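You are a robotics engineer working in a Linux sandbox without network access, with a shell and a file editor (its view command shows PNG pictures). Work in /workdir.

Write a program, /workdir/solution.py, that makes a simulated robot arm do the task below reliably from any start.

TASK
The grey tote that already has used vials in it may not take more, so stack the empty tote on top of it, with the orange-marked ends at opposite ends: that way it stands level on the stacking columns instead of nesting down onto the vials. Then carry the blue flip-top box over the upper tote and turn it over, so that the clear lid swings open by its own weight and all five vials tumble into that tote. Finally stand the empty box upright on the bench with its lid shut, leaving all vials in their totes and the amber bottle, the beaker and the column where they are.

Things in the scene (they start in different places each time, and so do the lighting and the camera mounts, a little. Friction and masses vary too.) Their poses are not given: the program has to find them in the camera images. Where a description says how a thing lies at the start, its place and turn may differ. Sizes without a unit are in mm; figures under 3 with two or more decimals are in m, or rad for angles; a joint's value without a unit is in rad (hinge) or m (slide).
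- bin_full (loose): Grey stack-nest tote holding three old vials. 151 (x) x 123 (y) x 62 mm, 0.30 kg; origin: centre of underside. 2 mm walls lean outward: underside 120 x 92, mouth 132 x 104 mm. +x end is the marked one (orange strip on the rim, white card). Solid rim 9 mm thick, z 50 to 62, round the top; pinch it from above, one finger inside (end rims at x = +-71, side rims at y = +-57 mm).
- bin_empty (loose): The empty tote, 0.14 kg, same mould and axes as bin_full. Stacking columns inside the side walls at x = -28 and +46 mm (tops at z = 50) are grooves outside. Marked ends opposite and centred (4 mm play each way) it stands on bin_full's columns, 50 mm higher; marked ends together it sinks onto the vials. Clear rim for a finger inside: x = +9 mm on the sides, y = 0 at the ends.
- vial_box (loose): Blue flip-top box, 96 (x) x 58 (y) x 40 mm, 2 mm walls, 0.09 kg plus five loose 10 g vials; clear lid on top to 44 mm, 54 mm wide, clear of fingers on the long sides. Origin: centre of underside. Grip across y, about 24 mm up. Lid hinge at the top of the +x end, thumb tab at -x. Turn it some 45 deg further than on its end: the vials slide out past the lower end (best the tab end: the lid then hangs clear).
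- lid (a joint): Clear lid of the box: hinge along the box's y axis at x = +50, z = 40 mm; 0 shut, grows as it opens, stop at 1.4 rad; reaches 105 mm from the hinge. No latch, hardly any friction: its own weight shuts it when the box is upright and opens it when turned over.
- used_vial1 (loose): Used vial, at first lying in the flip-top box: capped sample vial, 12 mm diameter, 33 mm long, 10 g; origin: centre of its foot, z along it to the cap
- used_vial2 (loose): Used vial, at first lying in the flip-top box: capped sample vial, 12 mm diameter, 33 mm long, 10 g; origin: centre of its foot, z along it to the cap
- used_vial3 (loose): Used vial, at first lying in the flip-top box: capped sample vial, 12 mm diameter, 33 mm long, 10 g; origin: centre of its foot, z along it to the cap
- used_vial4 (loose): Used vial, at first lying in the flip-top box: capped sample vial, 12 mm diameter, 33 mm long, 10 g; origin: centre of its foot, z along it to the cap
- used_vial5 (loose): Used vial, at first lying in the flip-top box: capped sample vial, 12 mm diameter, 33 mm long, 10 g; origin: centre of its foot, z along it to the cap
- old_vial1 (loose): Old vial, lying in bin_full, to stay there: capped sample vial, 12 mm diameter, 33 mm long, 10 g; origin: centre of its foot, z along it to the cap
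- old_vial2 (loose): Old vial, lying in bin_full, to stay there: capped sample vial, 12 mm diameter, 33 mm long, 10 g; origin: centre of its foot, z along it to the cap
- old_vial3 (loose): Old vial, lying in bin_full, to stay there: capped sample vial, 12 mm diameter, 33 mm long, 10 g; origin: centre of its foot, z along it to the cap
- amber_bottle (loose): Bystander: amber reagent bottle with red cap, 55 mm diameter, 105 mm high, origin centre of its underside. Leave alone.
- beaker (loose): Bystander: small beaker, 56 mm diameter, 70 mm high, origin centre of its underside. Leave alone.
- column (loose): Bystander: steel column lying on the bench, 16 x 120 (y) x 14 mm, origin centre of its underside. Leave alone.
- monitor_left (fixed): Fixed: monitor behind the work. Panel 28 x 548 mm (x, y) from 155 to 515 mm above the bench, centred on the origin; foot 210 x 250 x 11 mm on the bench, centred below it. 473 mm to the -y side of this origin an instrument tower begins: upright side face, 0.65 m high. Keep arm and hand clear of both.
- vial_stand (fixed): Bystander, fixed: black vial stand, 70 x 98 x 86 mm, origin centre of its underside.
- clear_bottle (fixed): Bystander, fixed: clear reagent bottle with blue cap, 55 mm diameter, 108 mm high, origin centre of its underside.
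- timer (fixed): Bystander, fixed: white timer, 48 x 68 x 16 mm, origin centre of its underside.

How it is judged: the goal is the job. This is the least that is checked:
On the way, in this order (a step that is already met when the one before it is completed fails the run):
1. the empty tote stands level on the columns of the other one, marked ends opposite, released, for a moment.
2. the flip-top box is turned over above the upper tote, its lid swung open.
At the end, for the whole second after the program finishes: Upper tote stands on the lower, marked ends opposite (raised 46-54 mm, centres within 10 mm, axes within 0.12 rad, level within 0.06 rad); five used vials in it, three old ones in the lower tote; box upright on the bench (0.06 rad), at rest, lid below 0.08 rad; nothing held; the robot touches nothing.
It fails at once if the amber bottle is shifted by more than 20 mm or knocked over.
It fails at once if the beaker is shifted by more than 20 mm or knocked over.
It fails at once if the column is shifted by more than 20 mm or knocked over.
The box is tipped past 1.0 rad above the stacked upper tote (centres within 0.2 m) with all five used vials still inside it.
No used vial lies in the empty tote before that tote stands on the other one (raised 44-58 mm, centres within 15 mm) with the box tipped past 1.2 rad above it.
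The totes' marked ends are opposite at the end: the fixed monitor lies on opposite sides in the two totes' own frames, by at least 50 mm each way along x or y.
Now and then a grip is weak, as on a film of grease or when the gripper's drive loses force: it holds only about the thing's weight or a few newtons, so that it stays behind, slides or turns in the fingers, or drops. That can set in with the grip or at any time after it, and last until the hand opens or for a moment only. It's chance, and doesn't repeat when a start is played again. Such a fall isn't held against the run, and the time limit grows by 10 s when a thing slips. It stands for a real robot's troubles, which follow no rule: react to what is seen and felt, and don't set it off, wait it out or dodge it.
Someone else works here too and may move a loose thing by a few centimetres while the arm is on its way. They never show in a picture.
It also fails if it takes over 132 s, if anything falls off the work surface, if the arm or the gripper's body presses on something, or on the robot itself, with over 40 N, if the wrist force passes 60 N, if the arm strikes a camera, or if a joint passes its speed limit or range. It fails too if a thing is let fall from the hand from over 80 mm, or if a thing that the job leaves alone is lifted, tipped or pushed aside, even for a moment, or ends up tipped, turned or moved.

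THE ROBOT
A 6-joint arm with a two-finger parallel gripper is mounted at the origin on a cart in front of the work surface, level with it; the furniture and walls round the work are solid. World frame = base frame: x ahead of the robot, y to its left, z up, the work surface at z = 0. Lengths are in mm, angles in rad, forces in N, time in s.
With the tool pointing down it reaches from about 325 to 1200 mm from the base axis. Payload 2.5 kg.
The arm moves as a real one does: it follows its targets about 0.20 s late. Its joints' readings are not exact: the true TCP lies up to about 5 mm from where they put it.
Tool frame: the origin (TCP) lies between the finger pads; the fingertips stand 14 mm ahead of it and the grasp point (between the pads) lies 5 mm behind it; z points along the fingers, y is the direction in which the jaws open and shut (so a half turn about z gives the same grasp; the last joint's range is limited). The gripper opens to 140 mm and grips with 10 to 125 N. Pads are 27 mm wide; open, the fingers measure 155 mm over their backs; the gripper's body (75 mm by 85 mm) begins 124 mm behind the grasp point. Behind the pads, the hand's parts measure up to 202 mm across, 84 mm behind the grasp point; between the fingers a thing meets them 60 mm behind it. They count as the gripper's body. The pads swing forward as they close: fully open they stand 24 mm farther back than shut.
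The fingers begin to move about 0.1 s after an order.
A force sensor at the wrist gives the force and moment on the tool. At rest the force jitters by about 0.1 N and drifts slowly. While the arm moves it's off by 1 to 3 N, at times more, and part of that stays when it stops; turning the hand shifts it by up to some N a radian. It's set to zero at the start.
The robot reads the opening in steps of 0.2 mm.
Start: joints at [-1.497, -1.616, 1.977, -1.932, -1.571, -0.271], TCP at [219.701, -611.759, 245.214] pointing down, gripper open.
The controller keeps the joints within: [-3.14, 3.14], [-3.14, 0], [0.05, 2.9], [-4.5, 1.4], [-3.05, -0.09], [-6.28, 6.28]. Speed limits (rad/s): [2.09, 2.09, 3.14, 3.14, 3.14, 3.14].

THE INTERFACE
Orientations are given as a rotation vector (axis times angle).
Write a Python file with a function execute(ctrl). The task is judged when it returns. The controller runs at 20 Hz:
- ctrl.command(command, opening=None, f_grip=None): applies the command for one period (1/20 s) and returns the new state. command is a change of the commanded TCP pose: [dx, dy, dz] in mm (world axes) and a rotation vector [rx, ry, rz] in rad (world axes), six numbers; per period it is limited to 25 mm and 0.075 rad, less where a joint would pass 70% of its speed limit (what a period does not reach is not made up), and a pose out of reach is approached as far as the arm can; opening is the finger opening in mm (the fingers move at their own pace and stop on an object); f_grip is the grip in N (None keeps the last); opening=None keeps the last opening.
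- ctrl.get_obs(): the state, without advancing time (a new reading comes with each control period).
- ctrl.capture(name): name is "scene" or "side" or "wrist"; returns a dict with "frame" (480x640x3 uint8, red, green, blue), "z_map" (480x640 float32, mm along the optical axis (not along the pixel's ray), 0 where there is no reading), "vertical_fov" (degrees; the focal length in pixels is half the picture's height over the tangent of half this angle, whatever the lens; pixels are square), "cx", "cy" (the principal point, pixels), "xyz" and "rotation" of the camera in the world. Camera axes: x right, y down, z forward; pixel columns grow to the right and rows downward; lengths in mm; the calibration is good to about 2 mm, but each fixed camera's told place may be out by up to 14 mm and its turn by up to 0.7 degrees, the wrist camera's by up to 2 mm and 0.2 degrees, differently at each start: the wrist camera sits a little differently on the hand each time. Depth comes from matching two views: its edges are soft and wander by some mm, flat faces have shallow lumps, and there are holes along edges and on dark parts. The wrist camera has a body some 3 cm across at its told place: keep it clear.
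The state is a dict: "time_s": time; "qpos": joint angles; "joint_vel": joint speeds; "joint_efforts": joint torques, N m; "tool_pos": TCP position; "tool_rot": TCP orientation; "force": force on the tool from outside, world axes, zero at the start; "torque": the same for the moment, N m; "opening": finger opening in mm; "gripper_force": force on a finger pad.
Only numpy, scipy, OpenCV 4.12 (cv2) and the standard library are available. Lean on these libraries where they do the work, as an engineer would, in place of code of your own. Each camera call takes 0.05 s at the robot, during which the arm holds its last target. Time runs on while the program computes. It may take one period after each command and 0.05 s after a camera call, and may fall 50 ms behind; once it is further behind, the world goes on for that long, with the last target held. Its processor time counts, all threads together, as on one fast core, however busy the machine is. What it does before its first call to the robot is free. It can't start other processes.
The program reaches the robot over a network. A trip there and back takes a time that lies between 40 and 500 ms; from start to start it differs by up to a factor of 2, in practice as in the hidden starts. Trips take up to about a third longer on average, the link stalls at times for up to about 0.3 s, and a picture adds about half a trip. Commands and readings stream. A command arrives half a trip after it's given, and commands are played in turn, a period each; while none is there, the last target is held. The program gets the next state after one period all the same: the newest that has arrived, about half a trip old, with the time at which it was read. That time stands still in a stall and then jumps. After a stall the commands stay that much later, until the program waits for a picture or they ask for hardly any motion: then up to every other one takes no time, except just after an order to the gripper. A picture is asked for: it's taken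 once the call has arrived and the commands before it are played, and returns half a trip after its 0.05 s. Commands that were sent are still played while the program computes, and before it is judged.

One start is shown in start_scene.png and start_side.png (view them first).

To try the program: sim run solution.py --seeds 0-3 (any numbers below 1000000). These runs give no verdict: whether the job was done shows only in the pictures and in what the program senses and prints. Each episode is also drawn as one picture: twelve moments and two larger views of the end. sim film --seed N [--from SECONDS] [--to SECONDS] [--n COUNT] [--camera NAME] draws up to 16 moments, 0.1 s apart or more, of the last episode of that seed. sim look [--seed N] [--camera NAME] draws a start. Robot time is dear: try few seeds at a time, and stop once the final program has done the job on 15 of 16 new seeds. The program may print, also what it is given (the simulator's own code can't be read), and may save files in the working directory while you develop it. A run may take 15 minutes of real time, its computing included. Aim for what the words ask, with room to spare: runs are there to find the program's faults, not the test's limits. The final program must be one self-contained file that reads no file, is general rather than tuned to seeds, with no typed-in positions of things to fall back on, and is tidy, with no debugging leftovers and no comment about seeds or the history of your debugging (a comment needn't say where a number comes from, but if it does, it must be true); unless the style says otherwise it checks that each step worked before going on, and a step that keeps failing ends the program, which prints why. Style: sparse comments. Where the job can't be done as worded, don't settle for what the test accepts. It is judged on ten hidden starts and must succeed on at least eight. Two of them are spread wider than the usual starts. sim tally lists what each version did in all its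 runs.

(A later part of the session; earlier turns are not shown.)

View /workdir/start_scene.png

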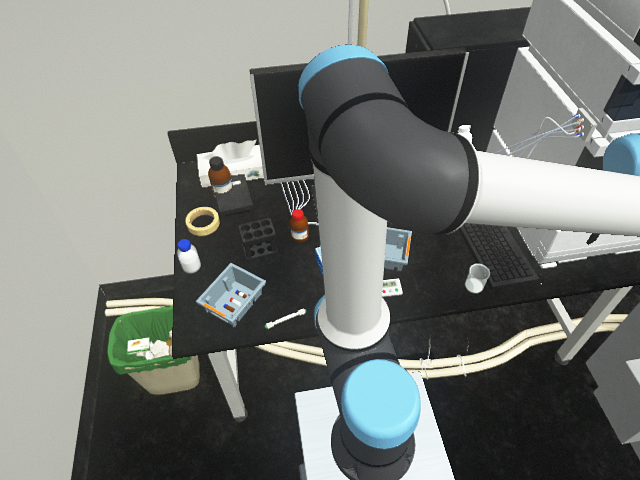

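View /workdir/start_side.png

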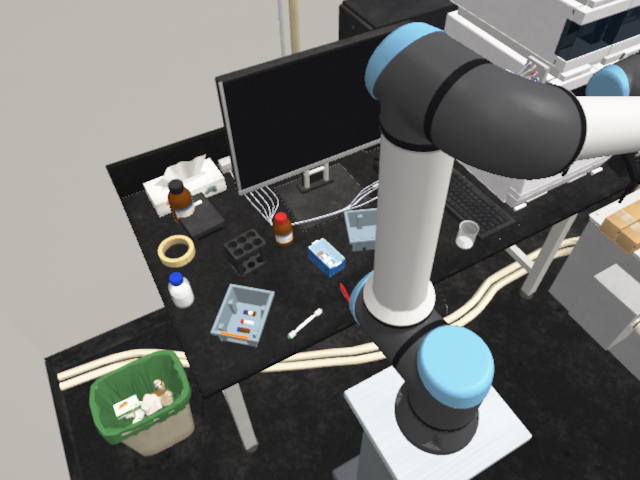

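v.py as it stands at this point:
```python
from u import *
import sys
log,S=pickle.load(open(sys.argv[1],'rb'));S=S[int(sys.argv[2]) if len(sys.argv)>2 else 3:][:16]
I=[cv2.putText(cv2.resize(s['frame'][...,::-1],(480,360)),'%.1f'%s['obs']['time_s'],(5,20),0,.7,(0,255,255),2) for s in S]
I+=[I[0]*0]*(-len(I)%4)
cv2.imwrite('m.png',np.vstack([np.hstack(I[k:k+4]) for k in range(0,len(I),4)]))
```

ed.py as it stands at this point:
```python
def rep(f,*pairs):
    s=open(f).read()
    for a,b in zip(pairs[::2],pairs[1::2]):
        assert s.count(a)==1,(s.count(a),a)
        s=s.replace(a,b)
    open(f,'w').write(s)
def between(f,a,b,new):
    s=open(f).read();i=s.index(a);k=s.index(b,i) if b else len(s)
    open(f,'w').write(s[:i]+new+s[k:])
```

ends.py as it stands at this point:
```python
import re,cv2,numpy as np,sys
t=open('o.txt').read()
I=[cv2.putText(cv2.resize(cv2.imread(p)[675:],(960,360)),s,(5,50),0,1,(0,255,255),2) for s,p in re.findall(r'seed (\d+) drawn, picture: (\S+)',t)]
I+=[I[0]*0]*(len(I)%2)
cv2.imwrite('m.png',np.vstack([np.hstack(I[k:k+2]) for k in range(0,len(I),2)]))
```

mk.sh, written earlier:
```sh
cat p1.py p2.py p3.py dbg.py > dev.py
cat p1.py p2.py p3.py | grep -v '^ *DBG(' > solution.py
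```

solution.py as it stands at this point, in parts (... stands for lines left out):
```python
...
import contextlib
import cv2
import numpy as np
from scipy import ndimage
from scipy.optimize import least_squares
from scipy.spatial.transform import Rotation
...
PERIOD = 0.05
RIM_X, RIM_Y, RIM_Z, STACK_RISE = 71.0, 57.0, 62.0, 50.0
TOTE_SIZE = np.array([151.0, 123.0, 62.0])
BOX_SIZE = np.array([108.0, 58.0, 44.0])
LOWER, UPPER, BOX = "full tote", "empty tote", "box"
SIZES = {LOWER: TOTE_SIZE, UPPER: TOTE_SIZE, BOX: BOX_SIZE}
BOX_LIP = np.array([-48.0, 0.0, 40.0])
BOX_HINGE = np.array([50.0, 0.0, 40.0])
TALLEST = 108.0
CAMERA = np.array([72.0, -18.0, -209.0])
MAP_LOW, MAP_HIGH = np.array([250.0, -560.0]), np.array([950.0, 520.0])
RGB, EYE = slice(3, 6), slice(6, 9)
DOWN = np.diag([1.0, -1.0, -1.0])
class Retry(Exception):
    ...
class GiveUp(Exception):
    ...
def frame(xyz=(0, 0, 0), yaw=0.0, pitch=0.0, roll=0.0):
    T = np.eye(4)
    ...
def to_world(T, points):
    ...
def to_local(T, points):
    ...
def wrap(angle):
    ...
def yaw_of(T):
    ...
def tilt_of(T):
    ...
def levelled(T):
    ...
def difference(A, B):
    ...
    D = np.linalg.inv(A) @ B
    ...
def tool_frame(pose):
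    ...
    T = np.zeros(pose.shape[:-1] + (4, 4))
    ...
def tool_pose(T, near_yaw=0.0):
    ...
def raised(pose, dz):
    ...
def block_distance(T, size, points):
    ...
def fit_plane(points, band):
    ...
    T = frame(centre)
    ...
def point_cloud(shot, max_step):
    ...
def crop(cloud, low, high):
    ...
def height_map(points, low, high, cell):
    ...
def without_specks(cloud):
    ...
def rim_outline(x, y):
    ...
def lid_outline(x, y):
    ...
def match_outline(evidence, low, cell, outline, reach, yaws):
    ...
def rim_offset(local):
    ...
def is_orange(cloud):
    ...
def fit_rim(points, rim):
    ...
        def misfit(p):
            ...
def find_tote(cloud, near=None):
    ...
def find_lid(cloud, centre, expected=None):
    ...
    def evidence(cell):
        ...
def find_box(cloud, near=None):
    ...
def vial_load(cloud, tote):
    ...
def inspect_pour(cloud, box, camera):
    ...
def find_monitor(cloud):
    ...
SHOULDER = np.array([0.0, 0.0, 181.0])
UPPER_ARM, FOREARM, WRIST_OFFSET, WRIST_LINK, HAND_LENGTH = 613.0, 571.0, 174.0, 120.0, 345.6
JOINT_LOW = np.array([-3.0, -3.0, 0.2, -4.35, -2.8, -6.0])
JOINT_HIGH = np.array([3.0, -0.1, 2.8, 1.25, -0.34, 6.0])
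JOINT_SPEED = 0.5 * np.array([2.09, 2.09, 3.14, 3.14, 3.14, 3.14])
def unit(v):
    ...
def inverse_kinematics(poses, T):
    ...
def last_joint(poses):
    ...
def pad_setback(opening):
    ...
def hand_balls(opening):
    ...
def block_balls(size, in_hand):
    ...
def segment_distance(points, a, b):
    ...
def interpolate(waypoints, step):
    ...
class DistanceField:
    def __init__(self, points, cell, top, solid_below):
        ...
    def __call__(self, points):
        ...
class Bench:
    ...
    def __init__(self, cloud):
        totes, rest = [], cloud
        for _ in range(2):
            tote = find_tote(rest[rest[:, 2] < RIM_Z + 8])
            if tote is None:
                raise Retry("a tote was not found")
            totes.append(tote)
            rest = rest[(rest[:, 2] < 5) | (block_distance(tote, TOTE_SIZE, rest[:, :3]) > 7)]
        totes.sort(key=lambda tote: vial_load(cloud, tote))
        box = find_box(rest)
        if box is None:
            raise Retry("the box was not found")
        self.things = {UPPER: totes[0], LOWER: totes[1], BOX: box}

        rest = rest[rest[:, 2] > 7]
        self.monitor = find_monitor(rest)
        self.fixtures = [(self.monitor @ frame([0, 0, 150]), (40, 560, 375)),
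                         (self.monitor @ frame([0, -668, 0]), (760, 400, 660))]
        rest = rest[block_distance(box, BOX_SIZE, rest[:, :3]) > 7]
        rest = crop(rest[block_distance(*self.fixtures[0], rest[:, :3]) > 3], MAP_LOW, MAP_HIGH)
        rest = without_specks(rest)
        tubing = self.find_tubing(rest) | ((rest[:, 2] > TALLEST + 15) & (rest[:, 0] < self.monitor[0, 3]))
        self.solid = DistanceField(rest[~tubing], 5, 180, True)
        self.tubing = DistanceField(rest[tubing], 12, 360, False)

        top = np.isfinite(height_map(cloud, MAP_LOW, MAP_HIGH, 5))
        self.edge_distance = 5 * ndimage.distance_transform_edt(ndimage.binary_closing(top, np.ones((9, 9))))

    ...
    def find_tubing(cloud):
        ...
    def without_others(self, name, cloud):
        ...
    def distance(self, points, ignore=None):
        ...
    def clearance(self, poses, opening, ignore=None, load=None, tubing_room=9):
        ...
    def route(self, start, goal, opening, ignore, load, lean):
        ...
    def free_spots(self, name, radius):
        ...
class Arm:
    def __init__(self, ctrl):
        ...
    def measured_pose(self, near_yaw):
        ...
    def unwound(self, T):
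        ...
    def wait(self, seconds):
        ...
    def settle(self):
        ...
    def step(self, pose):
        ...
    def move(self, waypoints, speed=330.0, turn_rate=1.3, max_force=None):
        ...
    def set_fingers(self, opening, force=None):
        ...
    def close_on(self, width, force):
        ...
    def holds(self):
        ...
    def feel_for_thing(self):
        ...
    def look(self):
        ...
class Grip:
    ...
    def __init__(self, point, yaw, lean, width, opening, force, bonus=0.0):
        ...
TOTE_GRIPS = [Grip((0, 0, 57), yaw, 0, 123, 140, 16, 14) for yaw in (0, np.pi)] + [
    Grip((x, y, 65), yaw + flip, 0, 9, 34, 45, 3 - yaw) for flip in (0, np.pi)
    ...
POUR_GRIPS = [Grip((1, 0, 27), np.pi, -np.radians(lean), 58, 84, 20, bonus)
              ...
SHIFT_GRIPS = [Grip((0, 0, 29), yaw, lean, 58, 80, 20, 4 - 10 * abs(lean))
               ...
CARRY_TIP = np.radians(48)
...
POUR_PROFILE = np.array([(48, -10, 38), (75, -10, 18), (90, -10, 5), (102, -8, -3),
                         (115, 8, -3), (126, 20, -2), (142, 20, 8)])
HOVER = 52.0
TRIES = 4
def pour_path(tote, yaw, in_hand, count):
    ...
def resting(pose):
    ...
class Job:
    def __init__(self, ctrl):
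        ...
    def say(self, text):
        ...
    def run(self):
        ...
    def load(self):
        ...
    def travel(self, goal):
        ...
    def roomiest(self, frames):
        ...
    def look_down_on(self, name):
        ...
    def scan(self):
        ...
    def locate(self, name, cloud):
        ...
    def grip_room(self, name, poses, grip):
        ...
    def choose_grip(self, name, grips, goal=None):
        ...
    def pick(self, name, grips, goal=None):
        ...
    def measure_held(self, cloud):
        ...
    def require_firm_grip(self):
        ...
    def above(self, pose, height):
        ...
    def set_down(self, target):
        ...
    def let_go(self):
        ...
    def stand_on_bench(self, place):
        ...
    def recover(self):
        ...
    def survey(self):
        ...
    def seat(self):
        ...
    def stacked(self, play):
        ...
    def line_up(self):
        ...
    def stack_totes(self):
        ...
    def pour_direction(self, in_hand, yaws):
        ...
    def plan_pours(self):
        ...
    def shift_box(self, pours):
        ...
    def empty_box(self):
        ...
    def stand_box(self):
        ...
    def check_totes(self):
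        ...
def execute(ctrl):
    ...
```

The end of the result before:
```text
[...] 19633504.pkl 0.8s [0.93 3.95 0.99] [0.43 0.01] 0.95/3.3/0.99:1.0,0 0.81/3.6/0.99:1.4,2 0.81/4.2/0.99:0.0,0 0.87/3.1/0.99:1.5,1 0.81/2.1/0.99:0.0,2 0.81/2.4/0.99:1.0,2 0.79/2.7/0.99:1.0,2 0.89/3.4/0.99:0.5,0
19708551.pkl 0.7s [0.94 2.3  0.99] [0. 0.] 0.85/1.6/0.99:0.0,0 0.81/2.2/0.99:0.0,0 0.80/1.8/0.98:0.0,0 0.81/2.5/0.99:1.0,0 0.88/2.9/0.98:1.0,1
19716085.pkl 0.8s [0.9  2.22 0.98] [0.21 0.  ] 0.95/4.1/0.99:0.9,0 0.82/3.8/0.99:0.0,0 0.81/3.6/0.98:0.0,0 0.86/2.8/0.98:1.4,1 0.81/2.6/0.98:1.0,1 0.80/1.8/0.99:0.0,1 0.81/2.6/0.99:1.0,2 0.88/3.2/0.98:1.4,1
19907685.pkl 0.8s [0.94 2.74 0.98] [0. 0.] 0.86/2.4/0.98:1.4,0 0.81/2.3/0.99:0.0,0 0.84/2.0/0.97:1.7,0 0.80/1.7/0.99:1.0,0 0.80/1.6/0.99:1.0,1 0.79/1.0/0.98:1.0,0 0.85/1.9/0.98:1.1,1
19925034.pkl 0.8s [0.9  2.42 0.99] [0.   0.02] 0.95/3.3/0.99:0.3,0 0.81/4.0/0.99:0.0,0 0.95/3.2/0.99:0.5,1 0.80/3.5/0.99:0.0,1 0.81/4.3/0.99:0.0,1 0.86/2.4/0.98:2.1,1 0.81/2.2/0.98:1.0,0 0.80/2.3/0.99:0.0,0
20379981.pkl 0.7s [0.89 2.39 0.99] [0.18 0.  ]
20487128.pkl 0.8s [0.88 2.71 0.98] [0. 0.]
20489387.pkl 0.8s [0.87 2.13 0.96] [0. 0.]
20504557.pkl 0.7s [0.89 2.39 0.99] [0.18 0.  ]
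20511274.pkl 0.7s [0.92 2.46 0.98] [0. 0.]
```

```bash
cd /workdir; sim run dev.py --seeds 204 > o.txt; grep -v -E " rim |drawn|closed|down" o.txt; python3 v.py $(grep -o 'd/r[0-9]*.pkl' o.txt) 7
```

View /workdir/m.png

```text
seed 204: ran (64.59 s, 1.7 s of it while the program computed)
  peaks (forces smoothed over 0.04 s; joint_speed as a share of its limit): {'wrist_N': 6.05, 'joint_speed': 0.46}
  printed:
       #6.8 lid 0.55 0.09 0.97
       6.8 s  found both totes and the box
       #6.8 rooms [20.  20.  15.8 33.5 33.6 33.6 15.8 33.5 33.6 33.6]
       #10.7 locate empty tote [552.3 128.2  -0.6 -67.7  -0.1   0.5] [1.48, 0.01]
       #15.0 held [ 0.9  1.1 -0.8  0.4 -0.3  0.4] 19.55
       #19.6 held [-0.2  0.3  0.1 -0.3 -0.   0. ] 19.58
       #19.6 locate full tote [461.4 336.2  -0.4 -79.6   0.1   0.3] [4.01, 0.01]
       #21.6 held [0.1 0.1 0.1 0.3 0.1 0. ] 19.58
       #21.6 fine [-0.7 -0.1 -0.1  0.2  0.1  0.1]
       #26.4 locate empty tote [461.  336.8  49.5 100.6  -0.2  -0.3] [2.64, 0.01]
      26.4 s  the totes are stacked
       #26.4 pour 100.0 25.69
       #26.4 pour 100.0 25.05
       #26.4 pour 100.0 22.14
       #26.4 pour 100.0 24.1
       #26.4 rooms [  7.   -1.2   7.  -51.6]
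       #31.3 lid 0.68 2.45 0.98
       #31.3 locate box [ 610.6 -304.5   -0.6  128.     0.3   -0.3] [2.45, 0.09]
       #35.8 lid 0.64 1.72 0.99
       #35.8 held [ 0.9  0.  -0.4  0.   0.1  0. ] 20.1
       #41.1 lid 0.8 1.65 0.99
       #41.1 held [-0.9  0.   0.5  0.   0.1  0. ] 20.2
       #41.1 locate empty tote [463.  339.2  48.9 100.6  -0.2  -0.4] [3.11, 0.0]
       #41.1 pour 100.0 25.59
       #46.8 inspect 0.93 0.0
      49.0 s  the lid swung open and the box is empty
       #54.0 lid 0.63 2.76 0.99
       #54.0 held [ 0.6  0.  -0.3  0.   0.1  0. ] 21.46
       #54.0 stand -0.11 50.98
       #58.7 lid 0.68 1.9 0.99
       #58.7 locate box [ 611.2 -304.1   -0.6  128.     0.3   -0.1] [2.92, 0.0]
      58.7 s  the box stands on the bench, lid shut
       #63.0 locate empty tote [462.4 339.4  49.7 100.5  -0.4  -0.4] [0.96, 0.0]
      63.0 s  about 5.1 vials by volume lie in the upper tote
      63.0 s  done
    saved d/r21261367.pkl
1 run
```

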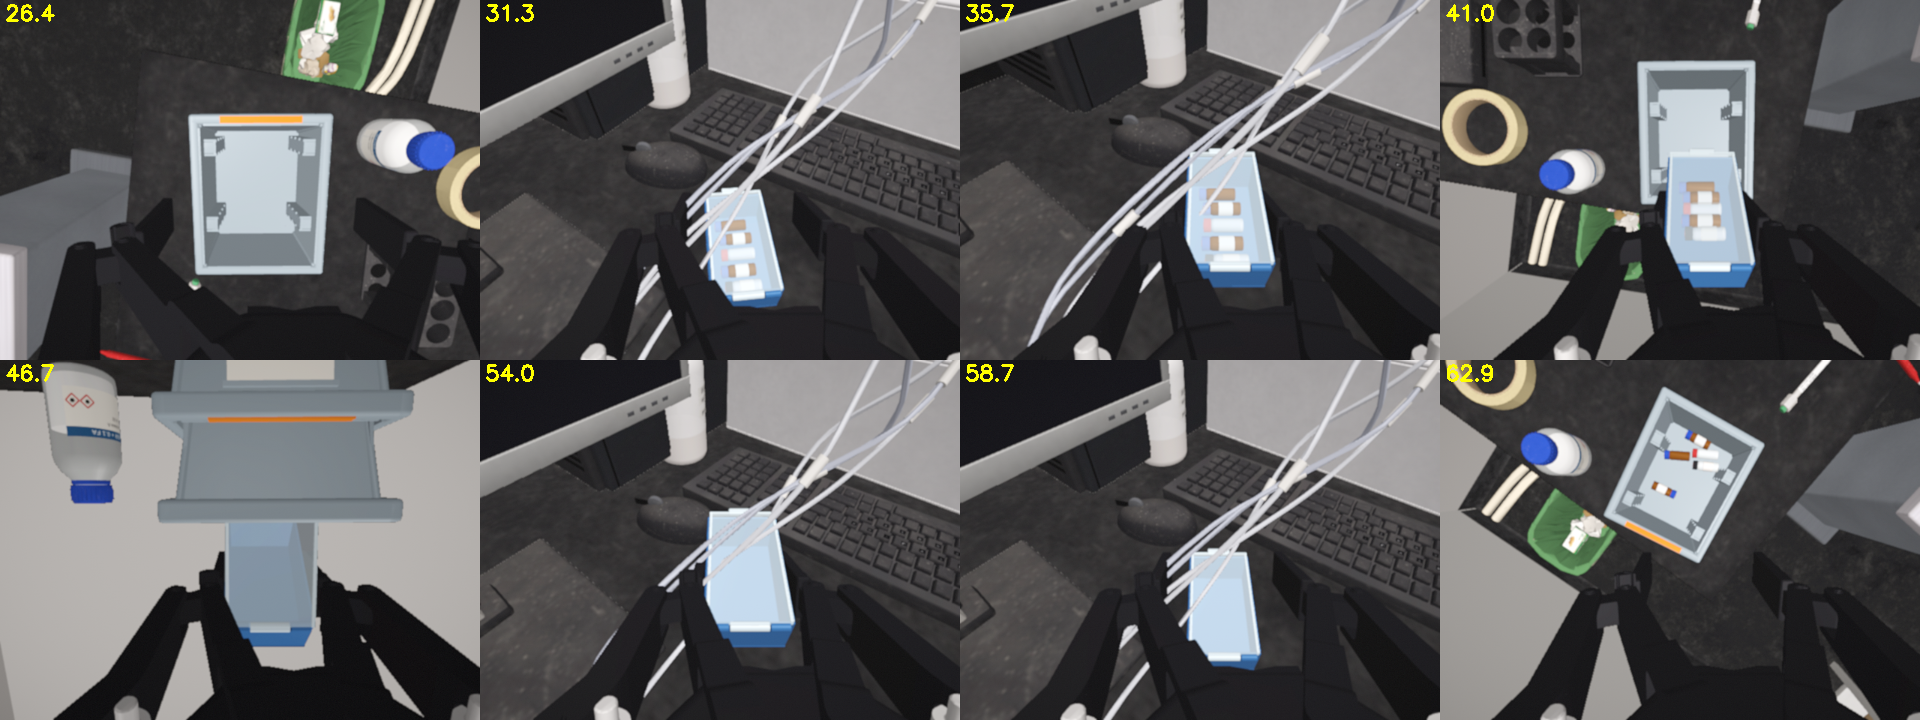

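```bash
cd /workdir; python3 - <<'E'
from ed import *
rep('p2.py','''        rest = rest[block_distance(box, BOX_SIZE, rest[:, :3]) > 7]
''','''        at_lid_height = np.abs(rest[:, 2] - 35) < 15
        rest = rest[block_distance(box, BOX_SIZE, rest[:, :3]) > np.where(at_lid_height, 13, 7)]
''')
E
sh mk.sh; md5sum solution.py; sim run solution.py --seeds 300-307 > o.txt; cp o.txt f1.txt; grep -v -E "drawn|printed|found both|s  done" o.txt; sim tally | tail -1; python3 ends.py
```

View /workdir/m.png

```text
e82093344e3771432491d6cf9a5336b2  solution.py
seed 300: ran (61.4 s, 1.77 s of it while the program computed)
  peaks (forces smoothed over 0.04 s; joint_speed as a share of its limit): {'wrist_N': 5.66, 'joint_speed': 0.49}; upsets: ['bin_empty was moved 15 mm at 9.3 s']
      26.4 s  the totes are stacked
      48.1 s  the lid swung open and the box is empty
      56.8 s  the box stands on the bench, lid shut
      59.8 s  about 5.1 vials by volume lie in the upper tote
seed 301: ran (82.8 s, 2.11 s of it while the program computed)
  peaks (forces smoothed over 0.04 s; joint_speed as a share of its limit): {'wrist_N': 6.08, 'joint_speed': 0.5}; upsets: ['bin_empty was moved 23 mm at 9.1 s']
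      16.2 s  stack_totes: the empty tote slipped in the fingers
      36.9 s  the totes are stacked
      50.6 s  turned the box for the pouring grip
      70.2 s  the lid swung open and the box is empty
      78.2 s  the box stands on the bench, lid shut
      81.1 s  about 5.0 vials by volume lie in the upper tote
seed 302: ran (61.52 s, 1.62 s of it while the program computed)
  peaks (forces smoothed over 0.04 s; joint_speed as a share of its limit): {'wrist_N': 6.44, 'joint_speed': 0.5}; upsets: ['bin_empty was moved 35 mm at 9.2 s']
      26.1 s  the totes are stacked
      47.3 s  the lid swung open and the box is empty
      56.2 s  the box stands on the bench, lid shut
      60.0 s  about 4.9 vials by volume lie in the upper tote
seed 303: ran (68.09 s, 2.04 s of it while the program computed)
  peaks (forces smoothed over 0.04 s; joint_speed as a share of its limit): {'wrist_N': 5.61, 'joint_speed': 0.5}
      24.5 s  the totes are stacked
      37.6 s  turned the box for the pouring grip
      55.8 s  the lid swung open and the box is empty
      63.7 s  the box stands on the bench, lid shut
      66.5 s  about 5.0 vials by volume lie in the upper tote
seed 304: ran (74.4 s, 2.11 s of it while the program computed)
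  peaks (forces smoothed over 0.04 s; joint_speed as a share of its limit): {'wrist_N': 5.21, 'joint_speed': 0.51}
      27.6 s  the totes are stacked
      42.9 s  turned the box for the pouring grip
      61.7 s  the lid swung open and the box is empty
      69.7 s  the box stands on the bench, lid shut
      72.8 s  about 4.9 vials by volume lie in the upper tote
seed 305: ran (74.35 s, 2.09 s of it while the program computed)
  peaks (forces smoothed over 0.04 s; joint_speed as a share of its limit): {'wrist_N': 5.15, 'joint_speed': 0.48}; upsets: ['bin_empty was moved 32 mm at 10.2 s']
      28.8 s  the totes are stacked
      43.1 s  turned the box for the pouring grip
      61.8 s  the lid swung open and the box is empty
      69.6 s  the box stands on the bench, lid shut
      72.8 s  about 5.1 vials by volume lie in the upper tote
seed 306: ran (67.06 s, 1.65 s of it while the program computed)
  peaks (forces smoothed over 0.04 s; joint_speed as a share of its limit): {'wrist_N': 5.99, 'joint_speed': 0.51}; upsets: ['bin_empty was moved 31 mm at 9.3 s']
      27.9 s  the totes are stacked
      51.2 s  the lid swung open and the box is empty
      61.0 s  the box stands on the bench, lid shut
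      65.4 s  about 4.8 vials by volume lie in the upper tote
seed 307: ran (66.72 s, 1.82 s of it while the program computed)
  peaks (forces smoothed over 0.04 s; joint_speed as a share of its limit): {'wrist_N': 6.91, 'joint_speed': 0.5}
      28.4 s  the totes are stacked
      51.5 s  the lid swung open and the box is empty
      62.0 s  the box stands on the bench, lid shut
      65.1 s  about 5.1 vials by volume lie in the upper tote
8 run
version 15, solution.py as it stands: 8 runs, on seeds 300-307; peak wrist force 7 N, highest fall 70 mm, largest shift of a thing to be left alone 0 mm
```

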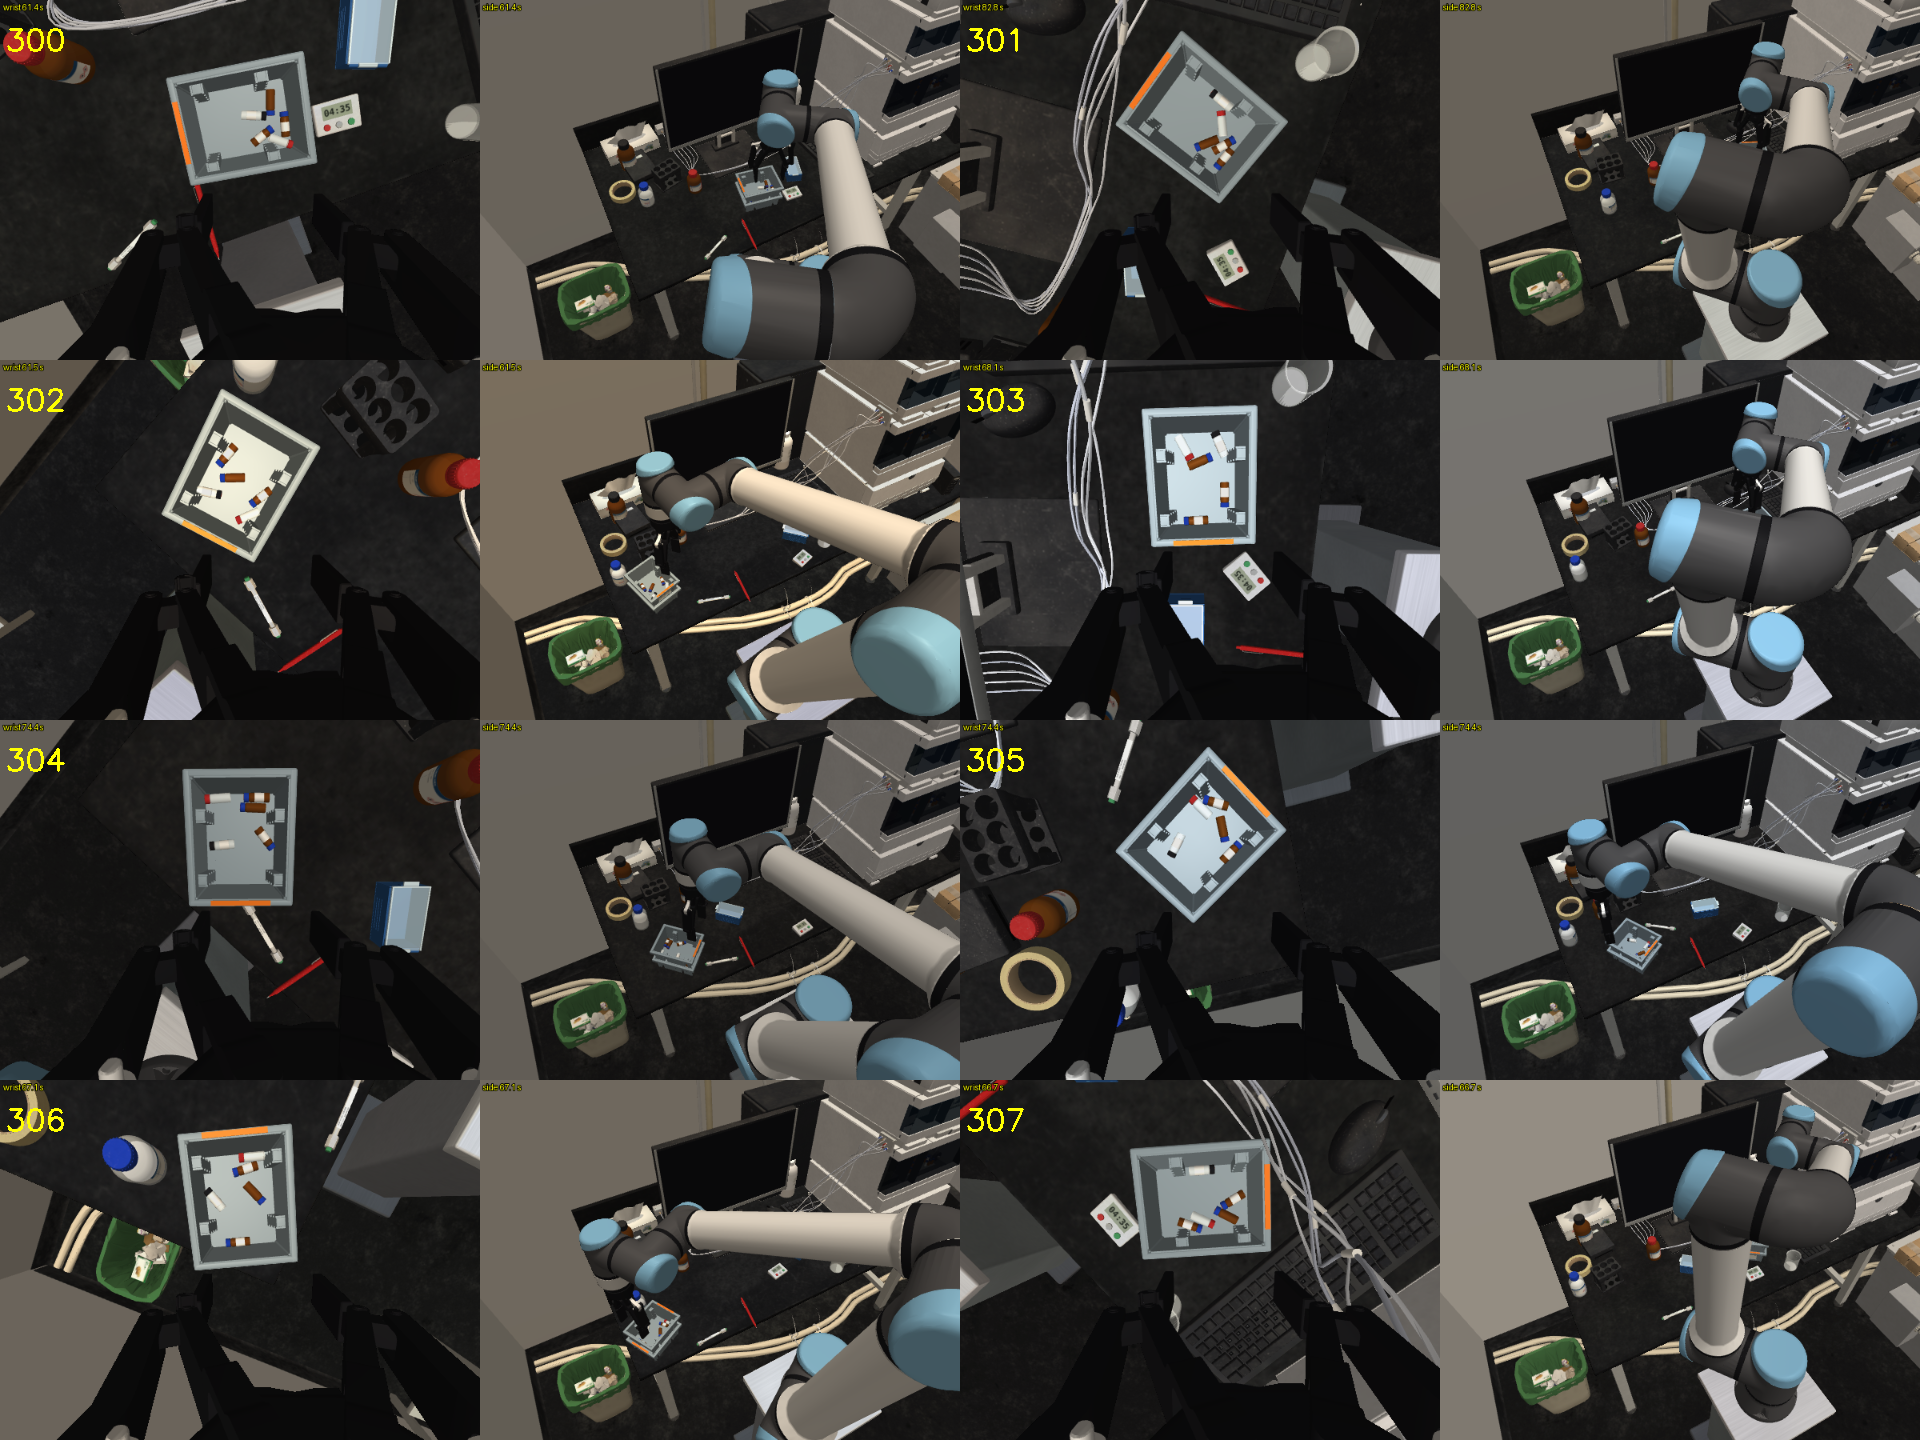

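```bash
cd /workdir; sim run solution.py --seeds 308-315 > o.txt; grep -v -E "drawn|printed|found both|s  done" o.txt; sim tally | tail -1; python3 ends.py; md5sum solution.py; grep -n -i -E "dbg|seed|pickle|open\(" solution.py; grep -n -E "^(import|from) " solution.py
```

View /workdir/m.png

```text
seed 308: ran (69.88 s, 1.99 s of it while the program computed)
  peaks (forces smoothed over 0.04 s; joint_speed as a share of its limit): {'wrist_N': 5.55, 'joint_speed': 0.5}; upsets: ['bin_empty was moved 21 mm at 9.7 s']
      27.1 s  the totes are stacked
      41.0 s  turned the box for the pouring grip
      58.5 s  the lid swung open and the box is empty
      65.7 s  the box stands on the bench, lid shut
      68.3 s  about 5.0 vials by volume lie in the upper tote
seed 309: ran (59.87 s, 1.64 s of it while the program computed)
  peaks (forces smoothed over 0.04 s; joint_speed as a share of its limit): {'wrist_N': 5.83, 'joint_speed': 0.5}
      26.9 s  the totes are stacked
      47.9 s  the lid swung open and the box is empty
      55.4 s  the box stands on the bench, lid shut
      58.2 s  about 4.7 vials by volume lie in the upper tote
seed 310: ran (72.65 s, 1.92 s of it while the program computed)
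  peaks (forces smoothed over 0.04 s; joint_speed as a share of its limit): {'wrist_N': 6.75, 'joint_speed': 0.49}
      27.2 s  the totes are stacked
      42.0 s  turned the box for the pouring grip
      60.5 s  the lid swung open and the box is empty
      68.2 s  the box stands on the bench, lid shut
      71.1 s  about 5.0 vials by volume lie in the upper tote
seed 311: ran (77.38 s, 1.72 s of it while the program computed)
  peaks (forces smoothed over 0.04 s; joint_speed as a share of its limit): {'wrist_N': 7.51, 'joint_speed': 0.5}
      26.0 s  the totes are stacked
      39.7 s  turned the box for the pouring grip
      62.5 s  the lid swung open and the box is empty
      72.9 s  the box stands on the bench, lid shut
      75.8 s  about 4.9 vials by volume lie in the upper tote
seed 312: ran (76.99 s, 1.95 s of it while the program computed)
  peaks (forces smoothed over 0.04 s; joint_speed as a share of its limit): {'wrist_N': 7.77, 'joint_speed': 0.49}; upsets: ['bin_empty was moved 31 mm at 10.6 s']
      28.4 s  the totes are stacked
      44.6 s  turned the box for the pouring grip
      63.9 s  the lid swung open and the box is empty
      72.2 s  the box stands on the bench, lid shut
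      75.3 s  about 5.2 vials by volume lie in the upper tote
seed 313: ran (69.42 s, 1.94 s of it while the program computed)
  peaks (forces smoothed over 0.04 s; joint_speed as a share of its limit): {'wrist_N': 6.96, 'joint_speed': 0.5}; upsets: ['bin_empty was moved 16 mm at 8.7 s']
      25.0 s  the totes are stacked
      38.5 s  turned the box for the pouring grip
      56.9 s  the lid swung open and the box is empty
      64.7 s  the box stands on the bench, lid shut
      67.8 s  about 5.2 vials by volume lie in the upper tote
seed 314: ran (75.75 s, 1.9 s of it while the program computed)
  peaks (forces smoothed over 0.04 s; joint_speed as a share of its limit): {'wrist_N': 6.01, 'joint_speed': 0.5}; upsets: ['bin_empty was moved 18 mm at 9.0 s']
      25.3 s  the totes are stacked
      41.3 s  turned the box for the pouring grip
      62.9 s  the lid swung open and the box is empty
      71.3 s  the box stands on the bench, lid shut
      74.2 s  about 4.9 vials by volume lie in the upper tote
seed 315: ran (69.24 s, 1.98 s of it while the program computed)
  peaks (forces smoothed over 0.04 s; joint_speed as a share of its limit): {'wrist_N': 5.27, 'joint_speed': 0.44}
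      25.8 s  the totes are stacked
      40.5 s  turned the box for the pouring grip
      58.0 s  the lid swung open and the box is empty
      65.0 s  the box stands on the bench, lid shut
      67.7 s  about 4.6 vials by volume lie in the upper tote
8 run
version 15, solution.py as it stands: 16 runs, on seeds 300-315; peak wrist force 8 N, highest fall 70 mm, largest shift of a thing to be left alone 0 mm
e82093344e3771432491d6cf9a5336b2  solution.py
6:import contextlib
8:import cv2
9:import numpy as np
10:from scipy import ndimage
11:from scipy.optimize import least_squares
12:from scipy.spatial.transform import Rotation
```

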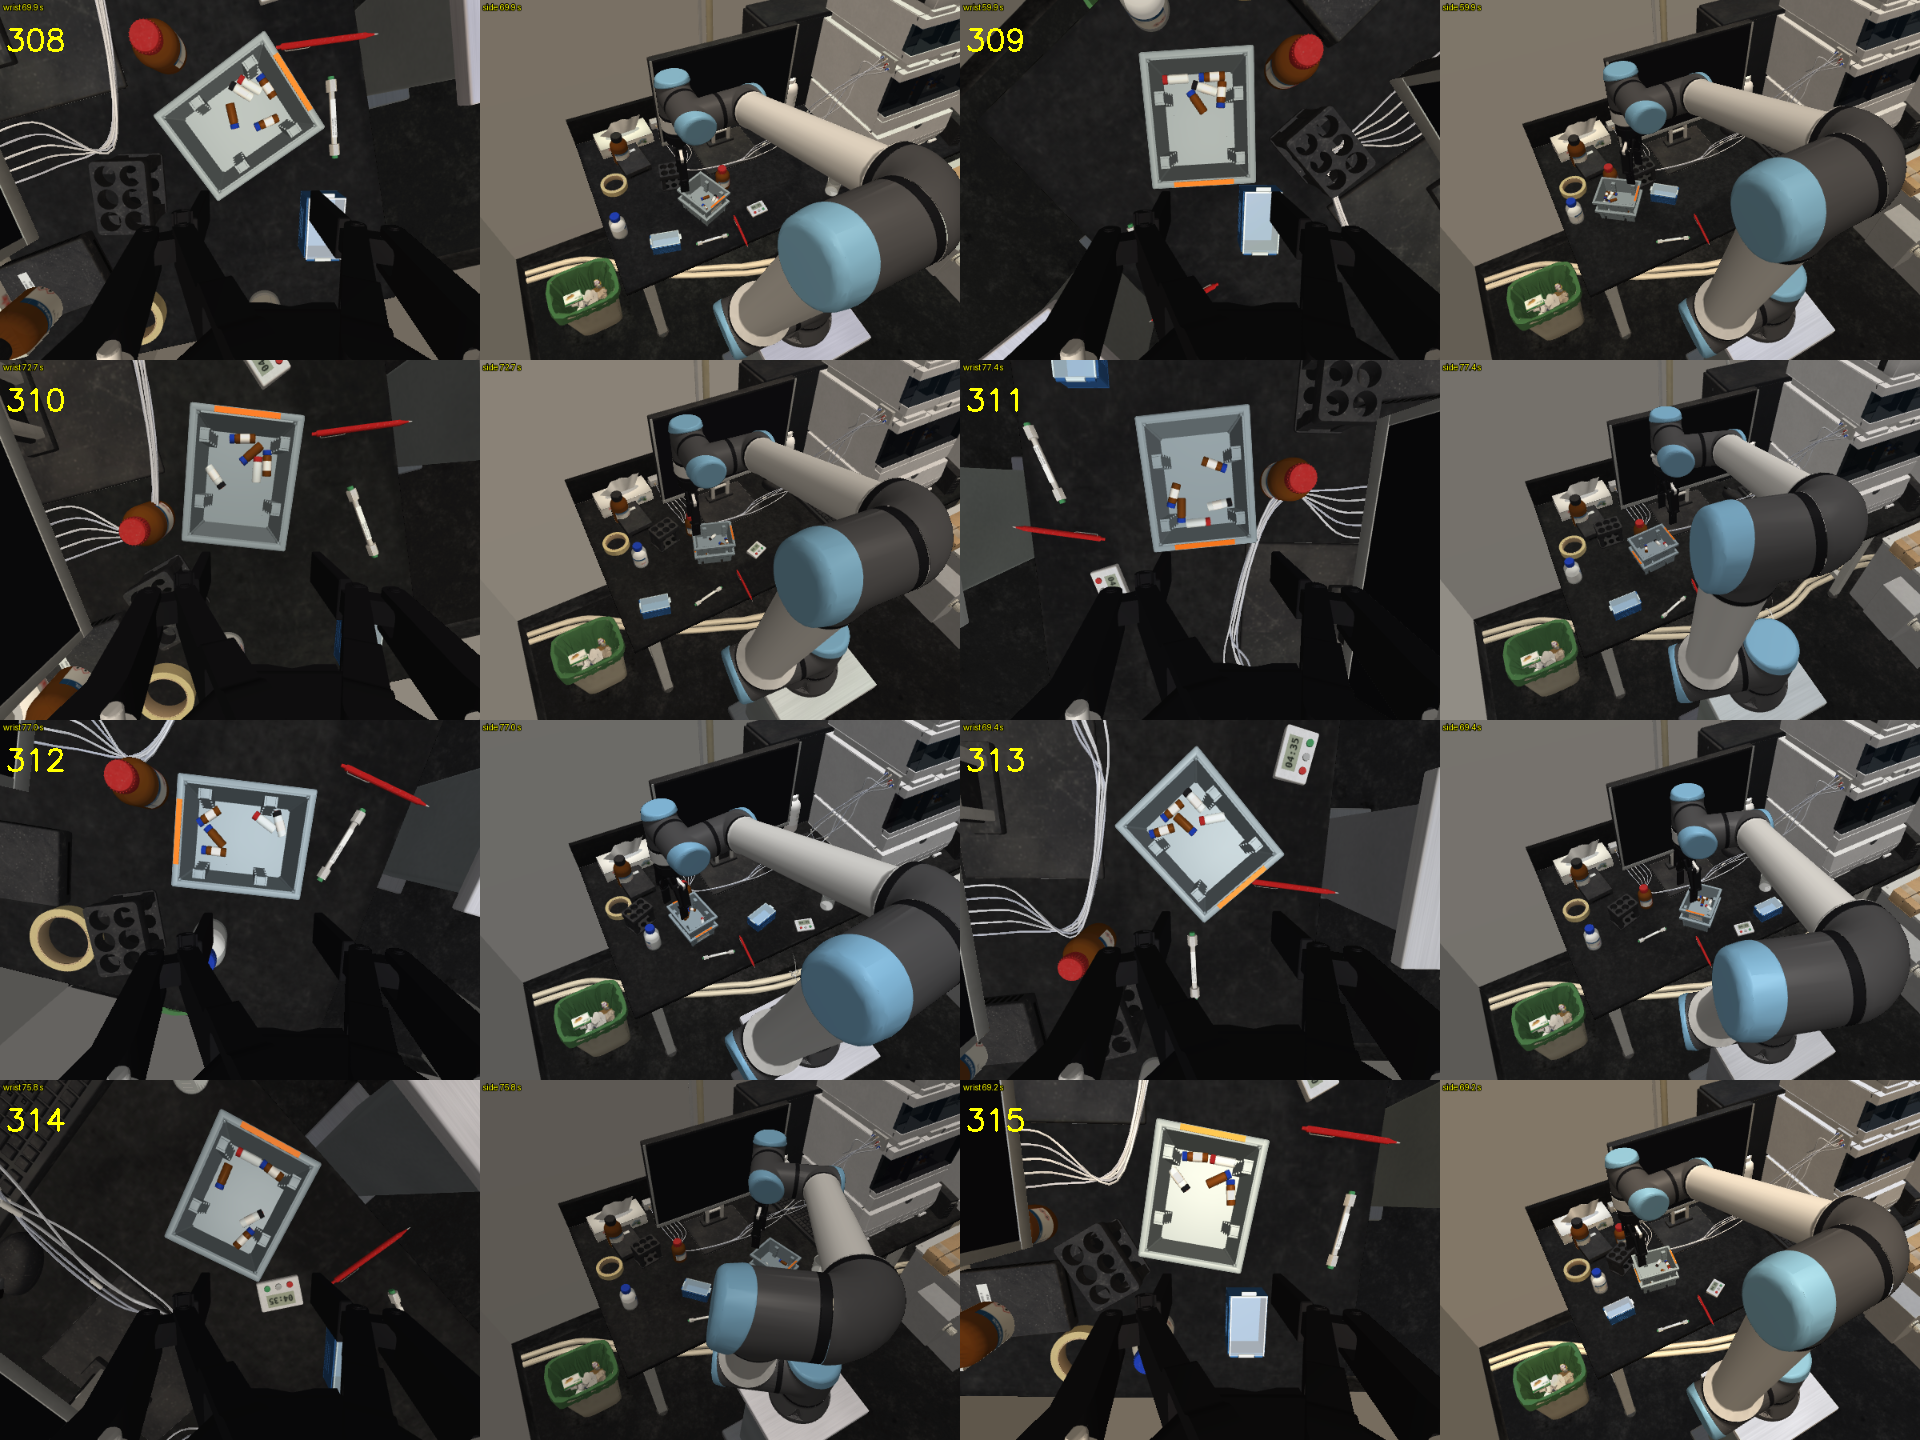

